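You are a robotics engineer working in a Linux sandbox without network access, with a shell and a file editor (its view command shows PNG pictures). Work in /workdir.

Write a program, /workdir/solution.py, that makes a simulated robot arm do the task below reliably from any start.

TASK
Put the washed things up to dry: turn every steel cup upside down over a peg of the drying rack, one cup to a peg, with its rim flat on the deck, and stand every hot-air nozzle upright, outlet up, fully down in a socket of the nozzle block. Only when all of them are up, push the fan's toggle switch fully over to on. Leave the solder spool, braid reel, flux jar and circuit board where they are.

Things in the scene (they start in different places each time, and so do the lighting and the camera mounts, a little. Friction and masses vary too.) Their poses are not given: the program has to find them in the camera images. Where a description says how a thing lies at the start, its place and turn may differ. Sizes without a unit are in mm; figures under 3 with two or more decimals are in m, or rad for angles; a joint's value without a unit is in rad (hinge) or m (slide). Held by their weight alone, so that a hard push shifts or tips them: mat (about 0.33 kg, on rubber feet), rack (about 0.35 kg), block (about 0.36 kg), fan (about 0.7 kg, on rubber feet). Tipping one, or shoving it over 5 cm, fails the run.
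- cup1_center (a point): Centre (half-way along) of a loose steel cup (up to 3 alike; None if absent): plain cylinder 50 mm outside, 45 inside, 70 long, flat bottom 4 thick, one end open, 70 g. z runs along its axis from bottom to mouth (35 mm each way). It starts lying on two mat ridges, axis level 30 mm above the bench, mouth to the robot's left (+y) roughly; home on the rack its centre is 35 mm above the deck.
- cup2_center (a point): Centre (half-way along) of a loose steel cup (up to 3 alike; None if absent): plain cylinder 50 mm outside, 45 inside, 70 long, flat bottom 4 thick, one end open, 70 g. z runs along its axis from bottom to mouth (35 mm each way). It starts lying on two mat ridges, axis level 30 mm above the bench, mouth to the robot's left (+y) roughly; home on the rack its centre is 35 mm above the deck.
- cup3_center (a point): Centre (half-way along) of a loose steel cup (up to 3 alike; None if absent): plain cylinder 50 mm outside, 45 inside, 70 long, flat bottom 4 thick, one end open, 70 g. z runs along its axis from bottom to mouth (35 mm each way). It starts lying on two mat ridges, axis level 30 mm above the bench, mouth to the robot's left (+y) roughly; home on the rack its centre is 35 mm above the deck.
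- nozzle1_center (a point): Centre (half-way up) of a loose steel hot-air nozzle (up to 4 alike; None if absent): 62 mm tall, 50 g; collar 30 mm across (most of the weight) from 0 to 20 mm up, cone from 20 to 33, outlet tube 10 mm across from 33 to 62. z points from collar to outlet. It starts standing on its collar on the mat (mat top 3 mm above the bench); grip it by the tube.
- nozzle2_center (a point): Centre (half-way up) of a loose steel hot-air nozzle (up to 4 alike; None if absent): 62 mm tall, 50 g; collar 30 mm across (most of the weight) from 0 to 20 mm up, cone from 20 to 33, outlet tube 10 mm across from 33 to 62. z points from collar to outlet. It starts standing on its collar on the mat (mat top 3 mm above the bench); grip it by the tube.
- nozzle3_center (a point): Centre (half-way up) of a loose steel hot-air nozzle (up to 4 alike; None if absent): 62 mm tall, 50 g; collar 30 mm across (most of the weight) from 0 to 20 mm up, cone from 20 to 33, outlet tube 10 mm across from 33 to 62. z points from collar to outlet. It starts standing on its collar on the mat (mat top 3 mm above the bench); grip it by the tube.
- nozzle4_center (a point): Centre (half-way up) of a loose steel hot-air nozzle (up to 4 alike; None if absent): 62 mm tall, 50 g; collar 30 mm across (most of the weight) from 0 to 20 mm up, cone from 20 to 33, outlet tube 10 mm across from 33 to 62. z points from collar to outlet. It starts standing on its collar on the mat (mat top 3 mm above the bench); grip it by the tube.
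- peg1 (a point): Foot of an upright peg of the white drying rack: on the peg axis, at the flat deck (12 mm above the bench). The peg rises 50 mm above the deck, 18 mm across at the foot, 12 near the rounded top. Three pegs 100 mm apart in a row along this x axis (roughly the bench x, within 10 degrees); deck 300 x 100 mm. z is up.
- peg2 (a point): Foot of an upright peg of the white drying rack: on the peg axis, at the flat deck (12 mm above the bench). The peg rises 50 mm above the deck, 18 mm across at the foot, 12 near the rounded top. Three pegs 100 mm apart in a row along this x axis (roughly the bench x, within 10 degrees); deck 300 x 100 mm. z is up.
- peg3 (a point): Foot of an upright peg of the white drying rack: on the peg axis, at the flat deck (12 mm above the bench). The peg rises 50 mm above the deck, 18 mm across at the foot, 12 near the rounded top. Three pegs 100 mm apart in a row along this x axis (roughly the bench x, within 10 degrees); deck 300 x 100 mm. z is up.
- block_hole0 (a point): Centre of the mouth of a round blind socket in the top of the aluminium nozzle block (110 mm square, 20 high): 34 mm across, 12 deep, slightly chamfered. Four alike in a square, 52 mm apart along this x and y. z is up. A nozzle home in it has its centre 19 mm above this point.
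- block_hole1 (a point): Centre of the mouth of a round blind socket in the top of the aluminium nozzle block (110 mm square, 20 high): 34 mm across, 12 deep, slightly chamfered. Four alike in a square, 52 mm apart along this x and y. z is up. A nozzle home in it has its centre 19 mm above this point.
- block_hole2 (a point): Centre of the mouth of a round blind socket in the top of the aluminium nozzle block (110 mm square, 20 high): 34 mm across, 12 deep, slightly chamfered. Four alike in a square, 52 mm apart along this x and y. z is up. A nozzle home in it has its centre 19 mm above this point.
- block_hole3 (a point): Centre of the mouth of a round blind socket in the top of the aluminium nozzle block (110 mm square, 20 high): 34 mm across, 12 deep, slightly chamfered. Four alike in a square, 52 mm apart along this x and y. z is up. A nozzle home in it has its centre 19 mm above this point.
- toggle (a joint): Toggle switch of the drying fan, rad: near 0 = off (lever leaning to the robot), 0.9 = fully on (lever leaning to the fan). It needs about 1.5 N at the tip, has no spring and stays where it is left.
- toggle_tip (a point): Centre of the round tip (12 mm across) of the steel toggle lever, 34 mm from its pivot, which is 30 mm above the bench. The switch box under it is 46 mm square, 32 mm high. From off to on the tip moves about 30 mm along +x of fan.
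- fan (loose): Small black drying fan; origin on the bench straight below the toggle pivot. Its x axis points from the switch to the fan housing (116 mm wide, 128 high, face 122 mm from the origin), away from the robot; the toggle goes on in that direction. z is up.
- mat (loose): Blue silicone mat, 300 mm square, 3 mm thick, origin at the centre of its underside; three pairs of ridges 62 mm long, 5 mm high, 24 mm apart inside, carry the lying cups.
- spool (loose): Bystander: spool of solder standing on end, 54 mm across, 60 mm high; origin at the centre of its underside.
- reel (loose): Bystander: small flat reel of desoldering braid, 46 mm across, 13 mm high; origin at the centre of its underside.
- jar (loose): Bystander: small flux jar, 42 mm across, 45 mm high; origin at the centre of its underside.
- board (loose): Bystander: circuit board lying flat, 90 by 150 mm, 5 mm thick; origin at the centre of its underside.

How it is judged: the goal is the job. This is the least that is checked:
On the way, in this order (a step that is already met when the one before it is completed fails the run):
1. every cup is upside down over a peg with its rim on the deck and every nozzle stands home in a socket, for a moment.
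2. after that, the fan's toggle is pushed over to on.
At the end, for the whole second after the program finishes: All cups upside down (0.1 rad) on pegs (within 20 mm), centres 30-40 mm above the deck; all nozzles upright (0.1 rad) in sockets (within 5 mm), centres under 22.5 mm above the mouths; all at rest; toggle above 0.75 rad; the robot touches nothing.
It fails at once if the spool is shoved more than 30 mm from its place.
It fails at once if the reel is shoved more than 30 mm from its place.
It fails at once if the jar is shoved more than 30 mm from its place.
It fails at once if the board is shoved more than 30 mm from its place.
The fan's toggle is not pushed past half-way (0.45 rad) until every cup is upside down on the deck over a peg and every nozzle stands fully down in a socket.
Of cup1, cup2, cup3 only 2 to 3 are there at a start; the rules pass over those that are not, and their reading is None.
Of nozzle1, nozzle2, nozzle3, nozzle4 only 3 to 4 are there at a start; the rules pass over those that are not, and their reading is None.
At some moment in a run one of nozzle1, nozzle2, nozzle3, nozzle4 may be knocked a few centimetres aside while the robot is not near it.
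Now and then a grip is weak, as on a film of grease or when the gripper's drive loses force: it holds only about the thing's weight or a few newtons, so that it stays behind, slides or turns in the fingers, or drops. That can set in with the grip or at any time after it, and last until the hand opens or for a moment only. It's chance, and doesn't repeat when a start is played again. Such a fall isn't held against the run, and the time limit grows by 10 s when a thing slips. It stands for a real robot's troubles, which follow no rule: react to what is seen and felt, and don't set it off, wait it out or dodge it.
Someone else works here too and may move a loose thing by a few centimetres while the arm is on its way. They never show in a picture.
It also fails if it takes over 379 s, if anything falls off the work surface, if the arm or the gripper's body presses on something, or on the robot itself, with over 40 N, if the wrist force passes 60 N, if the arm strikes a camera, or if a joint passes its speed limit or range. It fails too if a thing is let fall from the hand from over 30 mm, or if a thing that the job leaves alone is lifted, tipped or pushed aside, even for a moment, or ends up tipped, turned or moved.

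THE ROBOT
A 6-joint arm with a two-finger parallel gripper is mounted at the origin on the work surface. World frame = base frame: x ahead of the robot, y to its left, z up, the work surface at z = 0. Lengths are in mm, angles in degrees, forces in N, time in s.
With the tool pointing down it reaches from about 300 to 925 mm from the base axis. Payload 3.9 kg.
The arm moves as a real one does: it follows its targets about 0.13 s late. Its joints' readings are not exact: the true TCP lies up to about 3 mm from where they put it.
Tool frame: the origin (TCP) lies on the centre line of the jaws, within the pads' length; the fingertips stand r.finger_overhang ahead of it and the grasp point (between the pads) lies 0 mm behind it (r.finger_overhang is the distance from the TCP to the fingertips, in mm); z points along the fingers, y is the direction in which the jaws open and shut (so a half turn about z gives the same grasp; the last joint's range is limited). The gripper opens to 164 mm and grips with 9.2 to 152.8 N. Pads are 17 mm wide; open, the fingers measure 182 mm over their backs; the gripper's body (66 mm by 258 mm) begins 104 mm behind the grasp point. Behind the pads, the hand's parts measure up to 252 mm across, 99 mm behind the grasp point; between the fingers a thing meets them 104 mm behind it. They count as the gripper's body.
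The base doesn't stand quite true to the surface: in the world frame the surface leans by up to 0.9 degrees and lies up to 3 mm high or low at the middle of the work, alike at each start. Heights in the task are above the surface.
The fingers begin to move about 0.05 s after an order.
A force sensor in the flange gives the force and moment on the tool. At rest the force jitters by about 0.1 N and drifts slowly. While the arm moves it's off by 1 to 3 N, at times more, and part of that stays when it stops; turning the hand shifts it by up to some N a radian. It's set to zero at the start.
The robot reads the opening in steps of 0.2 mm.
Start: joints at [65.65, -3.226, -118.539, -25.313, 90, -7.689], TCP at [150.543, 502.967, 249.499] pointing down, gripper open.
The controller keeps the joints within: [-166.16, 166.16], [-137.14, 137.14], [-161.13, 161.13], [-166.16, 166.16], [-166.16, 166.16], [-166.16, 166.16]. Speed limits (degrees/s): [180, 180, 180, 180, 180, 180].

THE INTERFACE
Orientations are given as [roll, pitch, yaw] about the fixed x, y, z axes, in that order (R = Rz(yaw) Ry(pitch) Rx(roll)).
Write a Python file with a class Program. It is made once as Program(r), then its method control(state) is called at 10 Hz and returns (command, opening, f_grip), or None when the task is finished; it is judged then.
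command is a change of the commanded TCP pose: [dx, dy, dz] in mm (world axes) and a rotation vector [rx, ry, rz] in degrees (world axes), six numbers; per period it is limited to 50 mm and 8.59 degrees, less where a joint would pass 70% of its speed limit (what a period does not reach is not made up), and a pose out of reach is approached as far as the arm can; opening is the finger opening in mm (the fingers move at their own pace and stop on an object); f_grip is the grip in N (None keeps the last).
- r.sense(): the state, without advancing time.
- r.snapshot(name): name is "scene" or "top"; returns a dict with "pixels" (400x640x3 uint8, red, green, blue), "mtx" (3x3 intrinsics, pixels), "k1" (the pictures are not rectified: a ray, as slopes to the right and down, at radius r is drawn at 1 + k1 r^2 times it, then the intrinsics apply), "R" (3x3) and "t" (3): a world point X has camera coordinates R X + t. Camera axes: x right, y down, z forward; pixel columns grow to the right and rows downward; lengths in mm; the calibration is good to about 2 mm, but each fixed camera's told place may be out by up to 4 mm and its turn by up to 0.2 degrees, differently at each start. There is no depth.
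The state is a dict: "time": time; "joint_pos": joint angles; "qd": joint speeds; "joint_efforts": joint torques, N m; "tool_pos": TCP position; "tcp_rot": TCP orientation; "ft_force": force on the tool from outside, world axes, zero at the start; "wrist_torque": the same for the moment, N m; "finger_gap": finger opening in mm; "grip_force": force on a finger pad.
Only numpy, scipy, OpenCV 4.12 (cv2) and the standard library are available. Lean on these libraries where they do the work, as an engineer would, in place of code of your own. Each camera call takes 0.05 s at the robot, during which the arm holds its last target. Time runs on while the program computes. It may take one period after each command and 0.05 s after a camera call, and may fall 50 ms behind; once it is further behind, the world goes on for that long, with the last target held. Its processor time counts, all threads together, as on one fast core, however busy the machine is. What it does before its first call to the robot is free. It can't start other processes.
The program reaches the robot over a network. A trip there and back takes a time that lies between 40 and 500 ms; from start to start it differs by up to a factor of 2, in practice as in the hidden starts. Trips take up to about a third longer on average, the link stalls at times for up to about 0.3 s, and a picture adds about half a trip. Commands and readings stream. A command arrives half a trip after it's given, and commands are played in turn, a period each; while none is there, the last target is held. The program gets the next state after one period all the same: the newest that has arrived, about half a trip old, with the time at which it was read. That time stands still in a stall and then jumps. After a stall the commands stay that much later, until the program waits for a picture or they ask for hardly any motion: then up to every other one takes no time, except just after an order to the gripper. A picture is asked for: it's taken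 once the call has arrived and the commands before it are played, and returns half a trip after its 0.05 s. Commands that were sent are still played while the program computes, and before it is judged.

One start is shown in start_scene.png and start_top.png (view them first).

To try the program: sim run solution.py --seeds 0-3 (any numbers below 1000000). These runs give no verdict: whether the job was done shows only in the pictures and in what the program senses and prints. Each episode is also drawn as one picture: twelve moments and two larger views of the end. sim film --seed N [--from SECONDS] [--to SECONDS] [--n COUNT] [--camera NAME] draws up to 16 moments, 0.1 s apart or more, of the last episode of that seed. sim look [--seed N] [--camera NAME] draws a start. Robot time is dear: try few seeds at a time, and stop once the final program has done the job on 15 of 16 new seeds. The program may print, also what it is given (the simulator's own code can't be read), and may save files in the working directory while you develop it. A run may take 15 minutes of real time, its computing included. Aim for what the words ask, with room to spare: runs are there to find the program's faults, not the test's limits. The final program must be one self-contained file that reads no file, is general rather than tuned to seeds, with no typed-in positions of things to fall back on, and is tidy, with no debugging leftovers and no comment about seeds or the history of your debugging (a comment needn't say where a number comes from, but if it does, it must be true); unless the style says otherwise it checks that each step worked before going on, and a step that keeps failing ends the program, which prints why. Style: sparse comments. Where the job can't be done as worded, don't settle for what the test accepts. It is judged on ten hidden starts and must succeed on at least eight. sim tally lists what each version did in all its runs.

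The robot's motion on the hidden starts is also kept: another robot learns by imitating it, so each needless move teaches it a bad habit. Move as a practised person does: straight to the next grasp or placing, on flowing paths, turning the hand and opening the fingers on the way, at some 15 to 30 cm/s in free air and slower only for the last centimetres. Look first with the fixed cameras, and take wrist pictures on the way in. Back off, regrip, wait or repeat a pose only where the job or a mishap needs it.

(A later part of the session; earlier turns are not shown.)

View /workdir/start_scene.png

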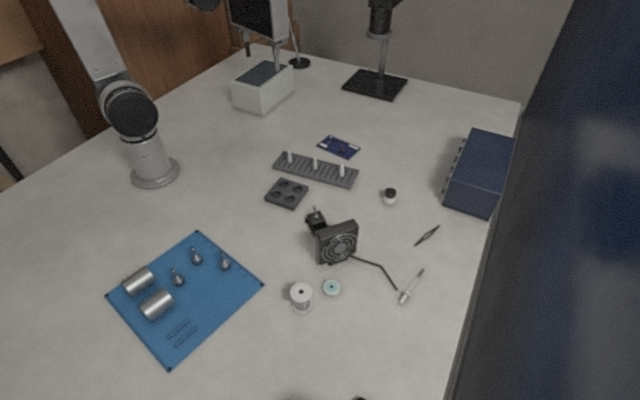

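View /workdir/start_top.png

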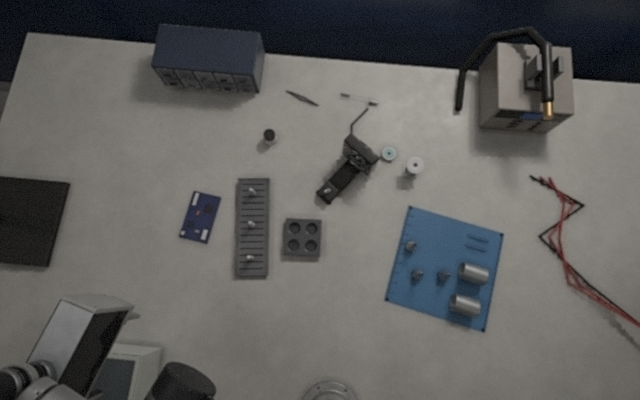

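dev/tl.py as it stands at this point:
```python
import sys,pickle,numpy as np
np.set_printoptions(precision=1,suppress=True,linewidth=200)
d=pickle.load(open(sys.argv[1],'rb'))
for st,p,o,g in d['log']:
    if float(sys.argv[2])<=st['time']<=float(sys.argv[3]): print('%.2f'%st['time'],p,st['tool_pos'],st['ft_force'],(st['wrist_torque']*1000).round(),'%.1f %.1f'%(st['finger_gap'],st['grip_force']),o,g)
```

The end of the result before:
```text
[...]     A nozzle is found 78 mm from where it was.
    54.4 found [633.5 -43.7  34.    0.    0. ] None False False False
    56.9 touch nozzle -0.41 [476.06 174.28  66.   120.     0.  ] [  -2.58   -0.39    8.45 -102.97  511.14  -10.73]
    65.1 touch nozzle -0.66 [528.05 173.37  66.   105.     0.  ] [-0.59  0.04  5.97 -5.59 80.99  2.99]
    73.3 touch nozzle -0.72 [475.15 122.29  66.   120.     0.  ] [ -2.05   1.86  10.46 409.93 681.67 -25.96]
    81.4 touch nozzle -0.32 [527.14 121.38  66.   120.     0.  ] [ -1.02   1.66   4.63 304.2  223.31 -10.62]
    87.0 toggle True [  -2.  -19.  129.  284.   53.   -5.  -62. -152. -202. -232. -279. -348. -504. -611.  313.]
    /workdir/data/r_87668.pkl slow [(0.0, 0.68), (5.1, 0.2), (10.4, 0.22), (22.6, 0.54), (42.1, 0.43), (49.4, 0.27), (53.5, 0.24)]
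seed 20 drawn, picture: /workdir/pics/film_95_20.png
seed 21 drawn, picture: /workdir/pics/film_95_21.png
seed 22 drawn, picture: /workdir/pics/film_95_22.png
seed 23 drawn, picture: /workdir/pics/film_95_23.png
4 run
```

View /workdir/pics/film_95_23.png

```bash
cd /workdir; mkdir -p data/d5; mv data/r_*.pkl data/d5/; python3 dev/tl.py data/d5/r_144477.pkl 48.5 68 | awk '{print}' | cut -c1-150
```

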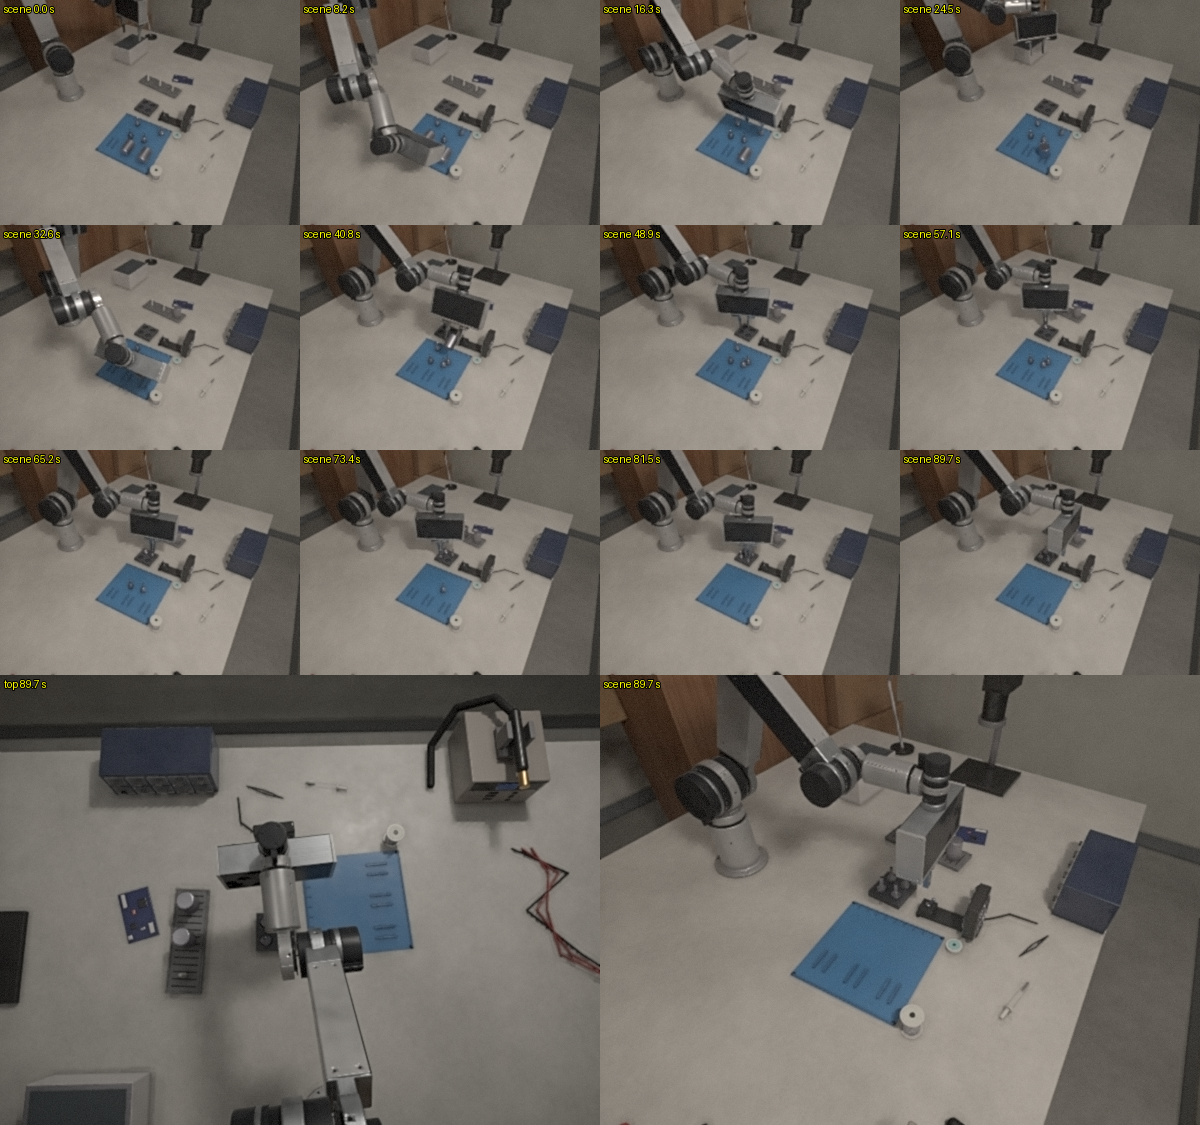

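```text
48.58 [497.4 299.   42.4 100.7  45. ] [497.9 300.4  46.1] [-2.9 -0.5 -4.4] [1830.  441.  -35.] 49.9 11.0 0.0 0
48.67 [497.4 299.   41.6 100.7  45. ] [497.9 300.3  45.4] [-3.7 -0.4 -1.6] [1259.  483. -170.] 49.9 11.0 0.0 0
48.75 [497.4 299.   41.6 100.7  45. ] [498.5 300.4  45.3] [-4.4 -0.8  2.4] [ 441.  489. -308.] 49.9 11.0 74 0
48.88 [497.4 299.   41.6 100.7  45. ] [499.4 300.5  45.2] [-6.5 -1.2 10.6] [-1126.   706.  -615.] 49.9 11.0 74 0
48.98 [497.4 299.   41.6 100.7  45. ] [500.  300.6  45.1] [-7.5 -1.6 15.3] [-2046.   742.  -858.] 49.9 11.0 74 0
49.08 [497.4 299.   44.8 100.7  45. ] [500.5 300.8  44.8] [-7.9 -1.3 17.3] [-2299.   715.  -912.] 49.9 11.0 74 0
49.13 [497.4 299.   54.3 100.7  45. ] [499.7 300.8  43.7] [-2.3 -0.3 -4.5] [1717.  373.   13.] 51.6 0.0 74 0
49.27 [497.4 299.   70.1 100.7  45. ] [498.1 300.1  41.5] [-2.7 -0.4 -4.7] [1738.  430.  -31.] 69.2 0.0 74 0
49.38 [497.4 299.   88.8 100.7  45. ] [498.  300.2  41.3] [-2.6 -0.3 -4.6] [1727.  436.  -18.] 73.3 0.0 74 0
49.48 [497.3 298.5 101.7 100.7  44.9] [497.8 300.1  41.5] [-2.3 -0.3 -4.8] [1780.  418.  -19.] 74.0 0.0 74 0
49.58 [496.4 291.2 109.9 101.1  44.2] [496.8 299.3  45.6] [-2.6 -1.6 -6.4] [1844.  479.  -72.] 74.0 0.0 34 0
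49.67 [494.5 276.9 115.6 101.7  42.7] [497.1 299.6  55.2] [-2.5 -0.8 -6. ] [1830.  456.  -33.] 74.0 0.0 34 0
49.76 [491.7 255.9 119.7 102.6  40.5] [497.5 299.9  67.9] [-2.8  0.  -5.3] [1796.  451.  -18.] 74.0 0.0 34 0
49.87 [488.1 229.4 122.4 103.8  37.7] [497.9 300.3  86. ] [-2.3 -0.5 -3.4] [1684.  406.  -13.] 74.0 0.0 34 0
49.98 [484.5 202.1 123.6 105.   34.9] [498.  298.6 100.6] [-2.8  1.  -4.5] [1757.  419.    7.] 67.9 0.0 34 0
50.06 [480.8 174.7 124.  106.3  32. ] [497.2 292.5 108.2] [-2.6  0.8 -4.8] [1783.  435.    2.] 56.6 0.0 34 0
50.16 [477.2 147.3 124.  107.5  29.2] [495.5 279.2 114.6] [-2.9  1.4 -4.1] [1772.  425.   17.] 41.9 0.0 34 0
50.27 [473.5 119.9 124.  108.7  26.3] [492.7 255.6 119.6] [-1.9  1.4 -3.6] [1664.  412.   29.] 34.7 0.0 34 0
50.38 [469.8  92.6 124.  109.9  23.5] [489.4 228.  122.6] [-3.1  0.8 -3.4] [1476.  447.    2.] 34.1 0.0 34 0
50.46 [466.2  65.2 124.  111.2  20.6] [486.9 207.7 123.7] [-3.6 -0.1 -4.6] [1369.  439.  -22.] 34.1 0.0 34 0
50.56 [462.5  37.8 124.  112.4  17.8] [483.2 180.3 124.3] [-2.6 -0.8 -4.1] [1261.  444.   -6.] 34.1 0.0 34 0
50.68 [458.9  10.4 124.  113.6  14.9] [478.7 145.8 124.7] [-2.6 -0.3 -3. ] [1127.  453.  -31.] 34.1 0.0 34 0
50.77 [455.2 -16.9 123.9 114.8  12.1] [475.6 122.9 124.8] [-3.6 -0.2 -2. ] [1030.  408.  -37.] 34.1 0.0 34 0
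50.84 [451.6 -44.3 123.1 116.1   9.2] [472.9 102.4 125. ] [-3.3 -0.7 -2.7] [943. 417. -30.] 34.1 0.0 34 0
50.98 [447.9 -71.6 120.8 117.3   6.4] [468.   65.6 125.2] [-4.2 -0.2 -2.1] [794. 377. -25.] 34.1 0.0 34 0
51.08 [444.5 -97.3 116.4 118.4   3.7] [464.   35.9 125.5] [-3.5 -0.7 -0.9] [669. 354. -29.] 34.1 0.0 34 0
51.18 [ 441.9 -116.5  109.5  119.3    1.7] [460.4   8.5 125.6] [-3.6 -0.8 -0.9] [543. 295. -32.] 34.1 0.0 34 0
51.24 [ 440.4 -128.3  100.5  119.8    0.4] [458.6  -7.5 125.9] [-2.4 -1.5 -0.2] [478. 267. -27.] 34.1 0.0 34 0
51.38 [ 439.8 -132.1   92.1  120.     0. ] [453.  -43.9 124.3] [-4.2 -1.1 -0.6] [344. 256. -15.] 34.1 0.0 34 0
51.47 [ 439.8 -132.5   89.   120.     0. ] [449.5 -68.5 122. ] [-3.1 -2.5 -0. ] [211. 161. -34.] 34.1 0.0 34 0
51.58 [ 439.8 -132.5   89.   120.     0. ] [446.3 -95.2 118.1] [-3.5 -3.3  0.5] [  2. 104. -33.] 34.1 0.0 34 0
51.66 [ 439.8 -132.5   89.   120.     0. ] [ 444.1 -111.3  112.9] [-3.9 -5.   0.5] [-122.   65.  -43.] 34.1 0.0 34 0
51.77 [ 439.8 -132.5   89.   120.     0. ] [ 441.7 -125.3  103.1] [-4.2 -4.  -0. ] [-164.   81.  -36.] 34.1 0.0 34 0
51.88 [ 439.8 -132.5   86.8  120.     0. ] [ 441.4 -130.5   95.9] [-4.  -3.4 -0.2] [-107.   43.  -32.] 34.1 0.0 34 0
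52.48 [ 440.  -132.5   80.   120.     0. ] [ 441.2 -131.9   91.3] [-3.9 -2.6  0.4] [-20.  40. -32.] 34.1 0.0 34 0
52.59 [ 440.  -132.5   70.   120.     0. ] [ 441.1 -131.9   91.2] [-4.  -2.7  0.5] [-22.  36. -34.] 34.1 0.0 34 0
52.68 [ 440.1 -132.5   63.2  120.     0. ] [ 441.2 -131.9   91.2] [-3.9 -2.4  0.6] [-21.  34. -31.] 34.1 0.0 34 0
52.78 [ 440.1 -132.5   61.   120.     0. ] [ 441.2 -132.    90.7] [-4.2 -2.9  0.7] [-23.  46. -35.] 34.1 0.0 34 0
52.87 [ 440.1 -132.5   61.   120.     0. ] [ 441.4 -132.1   88.4] [-4.3 -2.1  1.4] [-24.  20. -33.] 34.1 0.0 0.0 0
52.96 [ 440.1 -132.5   61.   120.     0. ] [ 441.5 -132.1   82.9] [-4.  -2.9  1.5] [-22.  21. -35.] 34.1 0.0 0.0 0
53.08 [ 440.1 -132.5   61.   120.     0. ] [ 441.4 -132.1   72.4] [-3.9 -2.6 -0.4] [-22.  25. -26.] 34.1 0.0 0.0 0
53.19 [ 440.1 -132.5   61.   120.     0. ] [ 441.2 -132.    66. ] [-4.3 -2.5 -0.7] [-15.  44. -30.] 34.1 0.0 0.0 0
53.25 [ 440.1 -132.5   61.   120.     0. ] [ 441.2 -132.    64.3] [-3.8 -2.7 -0.1] [-25.  34. -48.] 31.7 0.0 0.0 0
53.40 [ 440.1 -132.5   61.   120.     0. ] [ 441.4 -132.1   63.3] [-3.6 -2.4  0.1] [-17.  43. -36.] 11.7 0.0 0.0 0
53.48 [ 440.1 -132.5   64.   120.     0. ] [ 441.5 -132.1   63.3] [-3.8 -2.2  0. ] [ -9.  33. -31.] 9.5 11.0 0.0 0
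53.60 [ 440.1 -132.5   73.   120.     0. ] [ 441.5 -132.1   63.2] [-3.8 -2.3  0.2] [-20.  41. -34.] 9.5 11.0 0.0 0
53.70 [ 440.1 -132.5   87.9  120.     0. ] [ 441.5 -132.1   63.3] [-3.9 -2.5  0.1] [ -6.  26. -30.] 9.5 11.0 0.0 0
53.74 [ 440.1 -132.5  105.4  120.     0. ] [ 441.5 -132.1   63.3] [-4.1 -2.2  0. ] [ -4.  43. -37.] 9.5 11.0 0.0 0
53.90 [ 440.2 -131.4  117.5  120.     0. ] [ 440.9 -131.8   63.7] [-3.3 -2.8 -0.7] [-45.  23. -41.] 9.5 11.0 0.0 0
53.99 [ 441.2 -123.2  125.4  120.     0. ] [ 440.2 -131.5   67.4] [-4.3 -2.8 -1.2] [-14.  85. -32.] 9.5 11.0 0.0 0
54.09 [ 443.1 -107.6  131.4  120.     0. ] [ 440.4 -131.6   76.5] [-3.8 -3.  -1.4] [-31.  36. -41.] 9.5 11.0 0.0 0
54.19 [445.8 -85.4 135.7 120.    0. ] [ 440.6 -131.7   90.5] [-3.8 -3.1 -1.5] [-36.  38. -44.] 9.5 11.0 0.0 0
54.29 [449.  -59.  138.3 120.    0. ] [ 440.9 -131.7  105.9] [-3.9 -3.9  0.2] [-75.  30. -43.] 9.5 11.0 0.0 0
54.40 [452.2 -32.3 139.6 120.    0. ] [ 441.4 -128.4  118.8] [-4.1 -4.4  0.6] [-198.   61.  -42.] 9.5 11.0 0.0 0
54.50 [455.5  -5.7 140.  120.    0. ] [ 442.4 -119.   127. ] [-4.2 -4.6 -0.8] [-204.   78.  -56.] 9.5 11.0 0.0 0
54.58 [458.7  21.  140.  120.    0. ] [ 443.8 -107.4  131.6] [-4.3 -4.1 -0.1] [-188.   70.  -50.] 9.5 11.0 0.0 0
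54.70 [462.   47.7 139.8 120.    0. ] [447.2 -80.6 136.9] [-3.7 -4.4 -0.1] [-113.   62.  -53.] 9.5 11.0 0.0 0
54.79 [465.2  74.3 138.4 120.    0. ] [450.1 -57.4 139.2] [-3.8 -2.7 -0.1] [-46.   8. -43.] 9.5 11.0 0.0 0
54.88 [468.4 100.8 135.5 120.    0. ] [452.7 -35.4 140.3] [-3.9 -3.8 -0.7] [-98.  37. -52.] 9.5 11.0 0.0 0
54.97 [471.5 125.9 129.9 120.    0. ] [455.3 -14.7 141.2] [-3.9 -3.5  0.6] [-58.  45. -37.] 9.5 11.0 0.0 0
55.10 [473.7 144.5 121.7 120.    0. ] [459.6  20.2 141.4] [-3.7 -2.2 -0.1] [-42.  31. -44.] 9.5 11.0 0.0 0
55.17 [475.  155.1 111.4 120.    0. ] [461.7  40.2 140.9] [-4.7 -2.7  0.3] [-26.  47. -55.] 9.5 11.0 0.0 0
55.30 [475.4 157.8 103.  120.    0. ] [465.7  73.5 139.2] [-4.  -3.6 -0.6] [-37.  35. -53.] 9.5 11.0 0.0 0
55.37 [475.4 158.2 100.  120.    0. ] [467.9  91.  137.4] [-4.3 -3.2  0.3] [ -7.  44. -48.] 9.5 11.0 0.0 0
55.46 [475.4 158.2 100.  120.    0. ] [470.7 114.1 133.2] [-4.2 -2.3  0.5] [105.  18. -52.] 9.5 11.0 0.0 0
55.58 [475.4 158.2 100.  120.    0. ] [473.6 139.4 124.1] [-3.7 -1.9  0.4] [137.  15. -54.] 9.5 11.0 0.0 0
55.69 [475.4 158.2 100.  120.    0. ] [475.4 152.4 114.2] [-4.3 -1.2 -0.1] [160.  15. -51.] 9.5 11.0 0.0 0
55.79 [475.6 158.4  96.9 120.    0. ] [476.4 157.5 106.8] [-3.3 -2.  -1.8] [ 62.  37. -43.] 9.5 11.0 0.0 0
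56.39 [475.6 158.4  87.9 120.    0. ] [476.5 159.6 100.9] [-3.9 -2.9  0. ] [-28.  43. -47.] 9.5 11.0 0.0 0
56.51 [475.6 158.4  81.7 120.    0. ] [476.4 159.6 100.9] [-3.9 -2.8 -0.2] [-24.  35. -52.] 9.5 11.0 0.0 0
56.60 [475.6 158.4  79.9 120.    0. ] [476.5 159.6 100.9] [-3.8 -2.7  0. ] [-22.  46. -43.] 9.5 11.0 0.0 0
56.72 [475.6 158.4  78.1 120.    0. ] [476.7 159.7  99. ] [-4.2 -2.9  1.8] [-27.  32. -37.] 9.5 11.0 0.0 0
56.82 [475.6 158.4  77.  120.    0. ] [476.8 159.8  93.2] [-3.6 -3.2 -0.2] [-18.  35. -54.] 9.5 11.0 0.0 0
56.86 [475.6 158.4  76.6 120.    0. ] [476.5 159.7  90.6] [-3.8 -3.   0.1] [-25.  49. -30.] 9.5 11.0 0.0 0
57.01 [475.6 158.4  76.2 120.    0. ] [476.4 159.7  82.9] [-3.9 -2.4 -0. ] [-36.  43. -39.] 9.5 11.0 0.0 0
57.11 [475.6 158.4  75.8 120.    0. ] [476.5 159.7  80.5] [-4.  -2.6  0.1] [-29.  25. -43.] 9.5 11.0 0.0 0
57.22 [475.6 158.4  75.4 120.    0. ] [476.6 159.7  78.8] [-4.1 -2.5 -0.6] [-24.  49. -46.] 9.5 11.0 0.0 0
57.30 [475.6 158.4  75.  120.    0. ] [476.6 159.7  78. ] [-4.1 -3.  -0.3] [-35.  43. -50.] 9.5 11.0 0.0 0
57.36 [475.6 158.4  73.8 120.    0. ] [476.6 159.7  77.7] [-4.5 -2.9 -0.2] [-36.  30. -38.] 9.5 11.0 0.0 0
57.52 [475.6 158.4  71.8 120.    0. ] [476.7 159.7  77. ] [-4.1 -2.7  0.1] [-22.  41. -32.] 9.5 11.0 0.0 0
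57.61 [475.6 158.4  69.9 120.    0. ] [476.6 159.7  76.7] [-4.  -2.4  0.1] [-27.  40. -27.] 9.5 11.0 0.0 0
57.68 [475.6 158.4  67.9 120.    0. ] [476.6 159.8  76.4] [-4.2 -2.3 -0.1] [-27.  27. -35.] 9.5 11.0 0.0 0
57.81 [475.6 158.4  67.1 120.    0. ] [476.7 159.7  75.7] [-4.2 -2.9  0.4] [-21.  39. -45.] 9.5 11.0 0.0 0
57.92 [475.6 158.4  66.3 120.    0. ] [476.7 159.8  74.5] [-4.5 -2.8  0.3] [-18.  28. -32.] 9.5 11.0 0.0 0
58.02 [475.6 158.4  65.5 120.    0. ] [476.6 159.8  72.7] [-4.2 -2.7 -0.3] [-29.  44. -51.] 9.5 11.0 0.0 0
58.12 [475.6 158.4  64.7 120.    0. ] [476.6 159.7  70.7] [-4.  -2.8 -0.2] [-19.  27. -44.] 9.5 11.0 0.0 0
58.21 [475.6 158.4  63.9 120.    0. ] [476.6 159.7  69.1] [-3.7 -2.9 -0.5] [-20.  38. -45.] 9.5 11.0 0.0 0
58.31 [475.6 158.4  63.1 120.    0. ] [476.6 159.8  68. ] [-3.5 -3.1 -0.3] [-26.  29. -52.] 9.5 11.0 0.0 0
58.42 [475.6 158.4  62.3 120.    0. ] [476.7 159.7  67.1] [-4.2 -2.7  0.1] [-29.  43. -39.] 9.5 11.0 0.0 0
58.52 [475.6 158.4  61.5 120.    0. ] [476.7 159.7  66.3] [-3.9 -2.6  0. ] [-33.  38. -42.] 9.5 11.0 0.0 0
58.61 [475.6 158.4  61.5 120.    0. ] [477.3 159.8  66.2] [-5.9 -3.   8.7] [-116.  521.  -38.] 9.5 11.0 34 0
58.67 [475.6 158.4  61.5 120.    0. ] [477.7 159.9  66.1] [-6.8 -3.  12.7] [-150.  716.  -35.] 9.5 11.0 34 0
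58.77 [475.6 158.4  61.5 120.    0. ] [478.6 160.1  66. ] [-8.3 -3.2 19.4] [-226. 1083.  -41.] 9.5 11.0 34 0
58.92 [475.6 158.4  64.6 120.    0. ] [479.1 160.1  65.4] [-8.8 -3.7 22.6] [-441. 1335.  -40.] 9.5 11.1 34 0
58.98 [475.6 158.4  74.1 120.    0. ] [478.7 159.9  64.6] [-2.8 -2.5  0.7] [ -5. -31. -36.] 10.6 0.0 34 0
59.09 [475.6 158.2  88.1 120.    0. ] [476.9 159.6  62.6] [-4.  -2.2  0.2] [-31.  47. -36.] 24.5 0.0 34 0
59.21 [476.5 152.7  98.5 120.    0. ] [476.8 159.5  62.3] [-3.8 -2.6  0.6] [-29.  38. -47.] 33.2 0.0 34 0
59.32 [479.  138.7 106.5 120.    0. ] [476.2 159.4  62.3] [-4.  -2.6 -0.3] [-22.  39. -43.] 33.9 0.0 34 0
59.36 [482.7 116.9 112.2 120.    0. ] [475.6 159.2  62.8] [-4.  -2.9 -1.3] [-27.  62. -41.] 34.1 0.0 34 0
59.48 [487.3  90.2 115.7 120.    0. ] [475.4 159.2  71. ] [-4.9 -3.5 -1.1] [-26.  35. -44.] 34.1 0.0 34 0
59.61 [492.   63.  117.4 120.    0. ] [476.1 158.3  85.7] [-3.3 -1.6 -0.3] [ 56.  46. -49.] 34.1 0.0 34 0
59.69 [496.8  35.8 117.9 120.    0. ] [477.  154.2  94.9] [-4.4 -0.2 -0.3] [155.  74. -32.] 34.1 0.0 34 0
59.82 [501.5   8.6 118.  120.    0. ] [479.8 138.5 105.6] [-3.9 -0.8 -0.3] [131.  73. -26.] 34.1 0.0 34 0
59.89 [506.2 -18.6 117.9 120.    0. ] [482.5 123.7 110.3] [-3.8 -1.1 -0. ] [118.  74. -45.] 34.1 0.0 34 0
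59.98 [510.9 -45.9 117.4 120.    0. ] [486.5 101.5 114.4] [-3.8 -2.1  0.2] [ 27.  63. -37.] 34.1 0.0 34 0
60.09 [515.6 -73.  115.7 120.    0. ] [491.4  72.9 117.2] [-4.  -1.7  0.4] [-16.  42. -19.] 34.1 0.0 34 0
60.22 [520.2 -99.6 112.4 120.    0. ] [497.4  39.  119. ] [-3.9 -3.1  0.2] [-26.  21. -41.] 34.1 0.0 34 0
60.32 [ 523.8 -120.8  107.2  120.     0. ] [502.3  11.8 119.6] [-3.8 -2.4  0.4] [-23.  39. -35.] 34.1 0.0 34 0
60.40 [ 526.2 -134.5   99.8  120.     0. ] [506.2 -11.  119.7] [-3.8 -2.3 -0.3] [-26.  38. -46.] 34.1 0.0 34 0
60.52 [ 527.1 -139.6   92.1  120.     0. ] [511.7 -42.8 119.3] [-4.3 -2.7 -0.1] [-18.  37. -31.] 34.1 0.0 34 0
60.60 [ 527.2 -140.2   89.   120.     0. ] [515.4 -65.3 117.9] [-4.  -3.2  0.3] [-24.  34. -43.] 34.1 0.0 34 0
60.70 [ 527.2 -140.2   86.8  120.     0. ] [519.7 -91.3 114.9] [-3.6 -3.4  1.2] [-102.   14.  -47.] 34.1 0.0 34 0
61.31 [ 527.2 -140.2   80.   120.     0. ] [ 529.  -139.5   92.1] [-3.9 -2.7  0.2] [-33.  34. -45.] 34.1 0.0 34 0
61.42 [ 527.2 -140.2   70.   120.     0. ] [ 529.  -139.5   92. ] [-3.9 -2.6  0.3] [-23.  34. -41.] 34.1 0.0 34 0
61.52 [ 527.2 -140.2   63.2  120.     0. ] [ 528.7 -139.5   91.7] [-4.  -2.4  0.3] [-27.  35. -38.] 34.1 0.0 34 0
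61.62 [ 527.2 -140.2   61.   120.     0. ] [ 528.8 -139.6   91.1] [-4.  -2.7  0.2] [-31.  41. -44.] 34.1 0.0 34 0
61.73 [ 527.2 -140.2   61.   120.     0. ] [ 528.8 -139.6   88. ] [-3.7 -2.7  1.3] [-38.  22. -49.] 34.1 0.0 0.0 0
61.83 [ 527.2 -140.2   61.   120.     0. ] [ 528.8 -139.7   82.2] [-4.2 -2.7  1.5] [-27.  36. -32.] 34.1 0.0 0.0 0
61.92 [ 527.2 -140.2   61.   120.     0. ] [ 528.5 -139.7   73.9] [-3.8 -2.8  0.7] [-26.  41. -42.] 34.1 0.0 0.0 0
62.00 [ 527.2 -140.2   61.   120.     0. ] [ 528.3 -139.6   68.5] [-3.9 -2.1  0.4] [-10.  34. -46.] 34.1 0.0 0.0 0
62.12 [ 527.2 -140.2   61.   120.     0. ] [ 528.3 -139.6   64.4] [-3.6 -2.2 -0.4] [-25.  30. -36.] 31.7 0.0 0.0 0
62.20 [ 527.2 -140.2   61.   120.     0. ] [ 528.5 -139.7   63.7] [-3.7 -2.1 -0.4] [-23.  46. -26.] 21.5 0.0 0.0 0
62.34 [ 527.2 -140.2   64.   120.     0. ] [ 528.6 -139.8   63.6] [-4.2 -2.1  0.2] [ 12.  62. -28.] 9.5 11.0 0.0 0
62.42 [ 527.2 -140.2   73.1  120.     0. ] [ 528.6 -139.8   63.6] [-4.3 -2.   0.5] [ 13.  62. -30.] 9.5 11.0 0.0 0
62.54 [ 527.2 -140.2   88.1  120.     0. ] [ 528.6 -139.8   63.6] [-4.4 -2.   0.9] [ 28.  82. -30.] 9.5 11.0 0.0 0
62.63 [ 527.2 -140.2  105.7  120.     0. ] [ 528.6 -139.8   63.5] [-4.6 -2.1  0.9] [ 23.  82. -30.] 9.5 11.0 0.0 0
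62.73 [ 527.2 -139.   117.7  120.     0. ] [ 528.5 -139.7   63.6] [-4.  -2.4 -0.5] [-43.   5. -20.] 9.5 11.0 0.0 0
62.82 [ 527.2 -130.5  125.6  120.     0. ] [ 527.4 -139.3   65.1] [-4.1 -2.2 -2.3] [-11.  96. -36.] 9.5 11.0 0.0 0
62.93 [ 527.2 -114.8  131.5  120.     0. ] [ 527.4 -139.3   74.5] [-4.5 -2.9 -1.8] [-26.  43. -54.] 9.5 11.0 0.0 0
63.03 [527.2 -92.3 135.8 120.    0. ] [ 527.7 -139.4   88.3] [-4.2 -2.2 -1.3] [-35.  41. -42.] 9.5 11.0 0.0 0
63.14 [527.3 -65.6 138.4 120.    0. ] [ 528.  -139.5  105.3] [-3.9 -1.9 -0.6] [-72.  46. -45.] 9.5 11.0 0.0 0
63.23 [527.3 -38.6 139.6 120.    0. ] [ 528.1 -137.9  116. ] [-3.9 -4.2  0.1] [-178.   46.  -57.] 9.5 11.0 0.0 0
63.33 [527.3 -11.7 140.  120.    0. ] [ 528.  -129.6  125.7] [-3.8 -5.  -0.4] [-216.   43.  -53.] 9.5 11.0 0.0 0
63.42 [527.3  15.3 140.  120.    0. ] [ 528.2 -117.7  131.4] [-4.7 -5.1 -0.7] [-203.   94.  -55.] 9.5 11.0 0.0 0
63.53 [527.3  42.3 139.8 120.    0. ] [529.5 -93.7 137.7] [-4.3 -4.3 -0.4] [-143.   20.  -47.] 9.5 11.0 0.0 0
63.62 [527.4  69.2 138.5 120.    0. ] [529.6 -70.5 140.3] [-3.7 -3.6 -1.5] [-74.  40. -45.] 9.5 11.0 0.0 0
63.73 [527.4  96.  135.6 120.    0. ] [529.6 -41.6 141.9] [-3.7 -1.9  0.1] [-36.  48. -49.] 9.5 11.0 0.0 0
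63.78 [527.4 121.6 130.1 120.    0. ] [529.6 -28.1 142.2] [-3.3 -2.8 -0.3] [-47.  53. -45.] 9.5 11.0 0.0 0
63.94 [527.4 140.7 121.8 120.    0. ] [529.4  14.8 142.4] [-4.5 -3.3 -1. ] [-46.  42. -49.] 9.5 11.0 0.0 0
64.03 [527.4 151.5 111.5 120.    0. ] [528.5  39.7 141.5] [-4.3 -3.  -0.6] [-24.  35. -57.] 9.5 11.0 0.0 0
64.13 [527.4 154.3 103.  120.    0. ] [528.1  66.6 139.9] [-4.5 -3.3 -0.6] [-38.  56. -55.] 9.5 11.0 0.0 0
64.20 [527.4 154.7 100.  120.    0. ] [528.2  84.4 138.2] [-3.9 -3.2 -0.5] [-10.  37. -60.] 9.5 11.0 0.0 0
64.34 [527.6 154.5  96.9 120.    0. ] [528.2 119.8 131.2] [-3.8 -2.7  0.7] [ 68.  36. -48.] 9.5 11.0 0.0 0
65.04 [527.6 154.5  87.9 120.    0. ] [528.6 155.9 101.3] [-3.8 -2.5 -0.1] [-23.  35. -35.] 9.5 11.0 0.0 0
65.15 [527.6 154.5  81.8 120.    0. ] [528.6 156.  101.2] [-3.7 -2.8 -0.2] [-17.  36. -51.] 9.5 11.0 0.0 0
65.22 [527.6 154.5  79.9 120.    0. ] [528.5 156.  101.1] [-3.6 -2.7 -0. ] [-29.  40. -39.] 9.5 11.0 0.0 0
65.34 [527.6 154.5  78.1 120.    0. ] [528.7 156.1 100. ] [-4.1 -3.   1.1] [-37.  54. -48.] 9.5 11.0 0.0 0
65.40 [527.6 154.5  77.  120.    0. ] [528.8 156.1  97.7] [-4.2 -2.4  0.4] [-21.  36. -45.] 9.5 11.0 0.0 0
65.52 [527.6 154.5  76.6 120.    0. ] [528.5 156.1  89.6] [-3.5 -2.5 -0. ] [-24.  45. -45.] 9.5 11.0 0.0 0
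65.64 [527.6 154.5  76.2 120.    0. ] [528.2 156.   82.8] [-4.2 -2.4 -1.1] [-22.  42. -31.] 9.5 11.0 0.0 0
65.72 [527.6 154.5  75.8 120.    0. ] [528.5 156.   80.9] [-4.  -2.3 -0.5] [-21.  33. -38.] 9.5 11.0 0.0 0
65.83 [527.6 154.5  75.4 120.    0. ] [528.5 156.1  79.3] [-4.4 -2.8 -0.5] [-38.  43. -56.] 9.5 11.0 0.0 0
65.94 [527.6 154.5  75.  120.    0. ] [528.6 156.   78.1] [-3.7 -3.1 -0.8] [-22.  28. -53.] 9.5 11.0 0.0 0
66.01 [527.6 154.5  73.9 120.    0. ] [528.6 155.9  77.8] [-4.1 -2.6 -0.6] [-24.  54. -44.] 9.5 11.0 0.0 0
66.12 [527.6 154.5  71.9 120.    0. ] [528.7 155.8  77.3] [-4.2 -2.7 -0.4] [-28.  33. -43.] 9.5 11.0 0.0 0
66.23 [527.6 154.5  69.9 120.    0. ] [528.7 155.7  76.9] [-4.3 -2.4 -0. ] [-18.  48. -49.] 9.5 11.0 0.0 0
66.33 [527.6 154.5  67.9 120.    0. ] [528.7 155.7  76.4] [-4.1 -2.5 -0.4] [-28.  38. -32.] 9.5 11.0 0.0 0
66.40 [527.6 154.5  67.1 120.    0. ] [528.7 155.7  76.1] [-3.7 -2.1 -0.1] [-23.  32. -33.] 9.5 11.0 0.0 0
66.54 [527.6 154.5  66.3 120.    0. ] [528.8 155.7  74.6] [-3.6 -2.1 -0.2] [-24.  38. -32.] 9.5 11.0 0.0 0
66.63 [527.6 154.5  65.5 120.    0. ] [528.7 155.6  72.8] [-3.8 -2.8 -0.2] [-21.  23. -40.] 9.5 11.0 0.0 0
66.75 [527.6 154.5  64.7 120.    0. ] [528.7 155.7  70.5] [-3.7 -2.9 -0.3] [-31.  26. -47.] 9.5 11.0 0.0 0
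66.84 [527.6 154.5  63.9 120.    0. ] [528.6 155.6  69. ] [-4.  -3.5 -0.4] [-22.  40. -52.] 9.5 11.0 0.0 0
66.93 [527.6 154.5  63.1 120.    0. ] [528.7 155.6  68.1] [-4.  -2.9 -0.1] [-36.  34. -30.] 9.5 11.0 0.0 0
67.04 [527.6 154.5  62.3 120.    0. ] [528.7 155.6  67.2] [-4.2 -2.3 -0. ] [-29.  48. -36.] 9.5 11.0 0.0 0
67.14 [527.6 154.5  61.5 120.    0. ] [528.7 155.6  66.4] [-4.8 -2.7  2.9] [-128.  158.  -36.] 9.5 11.0 0.0 0
67.24 [527.6 154.5  61.5 120.    0. ] [529.5 155.7  66.4] [-6.2 -2.3  9.4] [-118.  578.  -32.] 9.5 11.0 34 0
67.34 [527.6 154.5  61.5 120.    0. ] [530.2 155.9  66.3] [-7.5 -3.  16.3] [-191. 1063.  -52.] 9.5 11.0 34 0
67.40 [527.6 154.5  61.5 120.    0. ] [530.7 155.9  66.3] [-8.2 -3.8 19.4] [-279. 1266.  -67.] 9.5 11.1 34 0
67.55 [527.6 154.5  64.7 120.    0. ] [531.2 156.   65.7] [-8.3 -4.3 21.8] [-452. 1311.  -58.] 9.5 11.1 34 0
67.63 [527.6 154.5  74.4 120.    0. ] [529.8 155.7  63.8] [-5.2 -3.3 -1.1] [-51. 106. -51.] 14.5 0.0 34 0
67.74 [527.6 154.2  88.3 120.    0. ] [528.9 155.6  62.7] [-3.9 -2.8  0.6] [-33.  42. -48.] 29.1 0.0 34 0
67.84 [527.3 148.5  98.6 120.    0. ] [528.9 155.6  62.5] [-3.9 -3.2  0.7] [-29.  42. -38.] 33.4 0.0 34 0
67.89 [526.7 134.2 106.6 120.    0. ] [528.7 155.5  62.4] [-3.4 -2.8  0.5] [-11. -27. -57.] 33.9 0.0 34 0
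67.99 [525.8 112.  112.2 120.    0. ] [527.4 155.3  63.4] [-4.7 -2.7 -1.8] [-32.  76. -42.] 34.1 0.0 34 0
```

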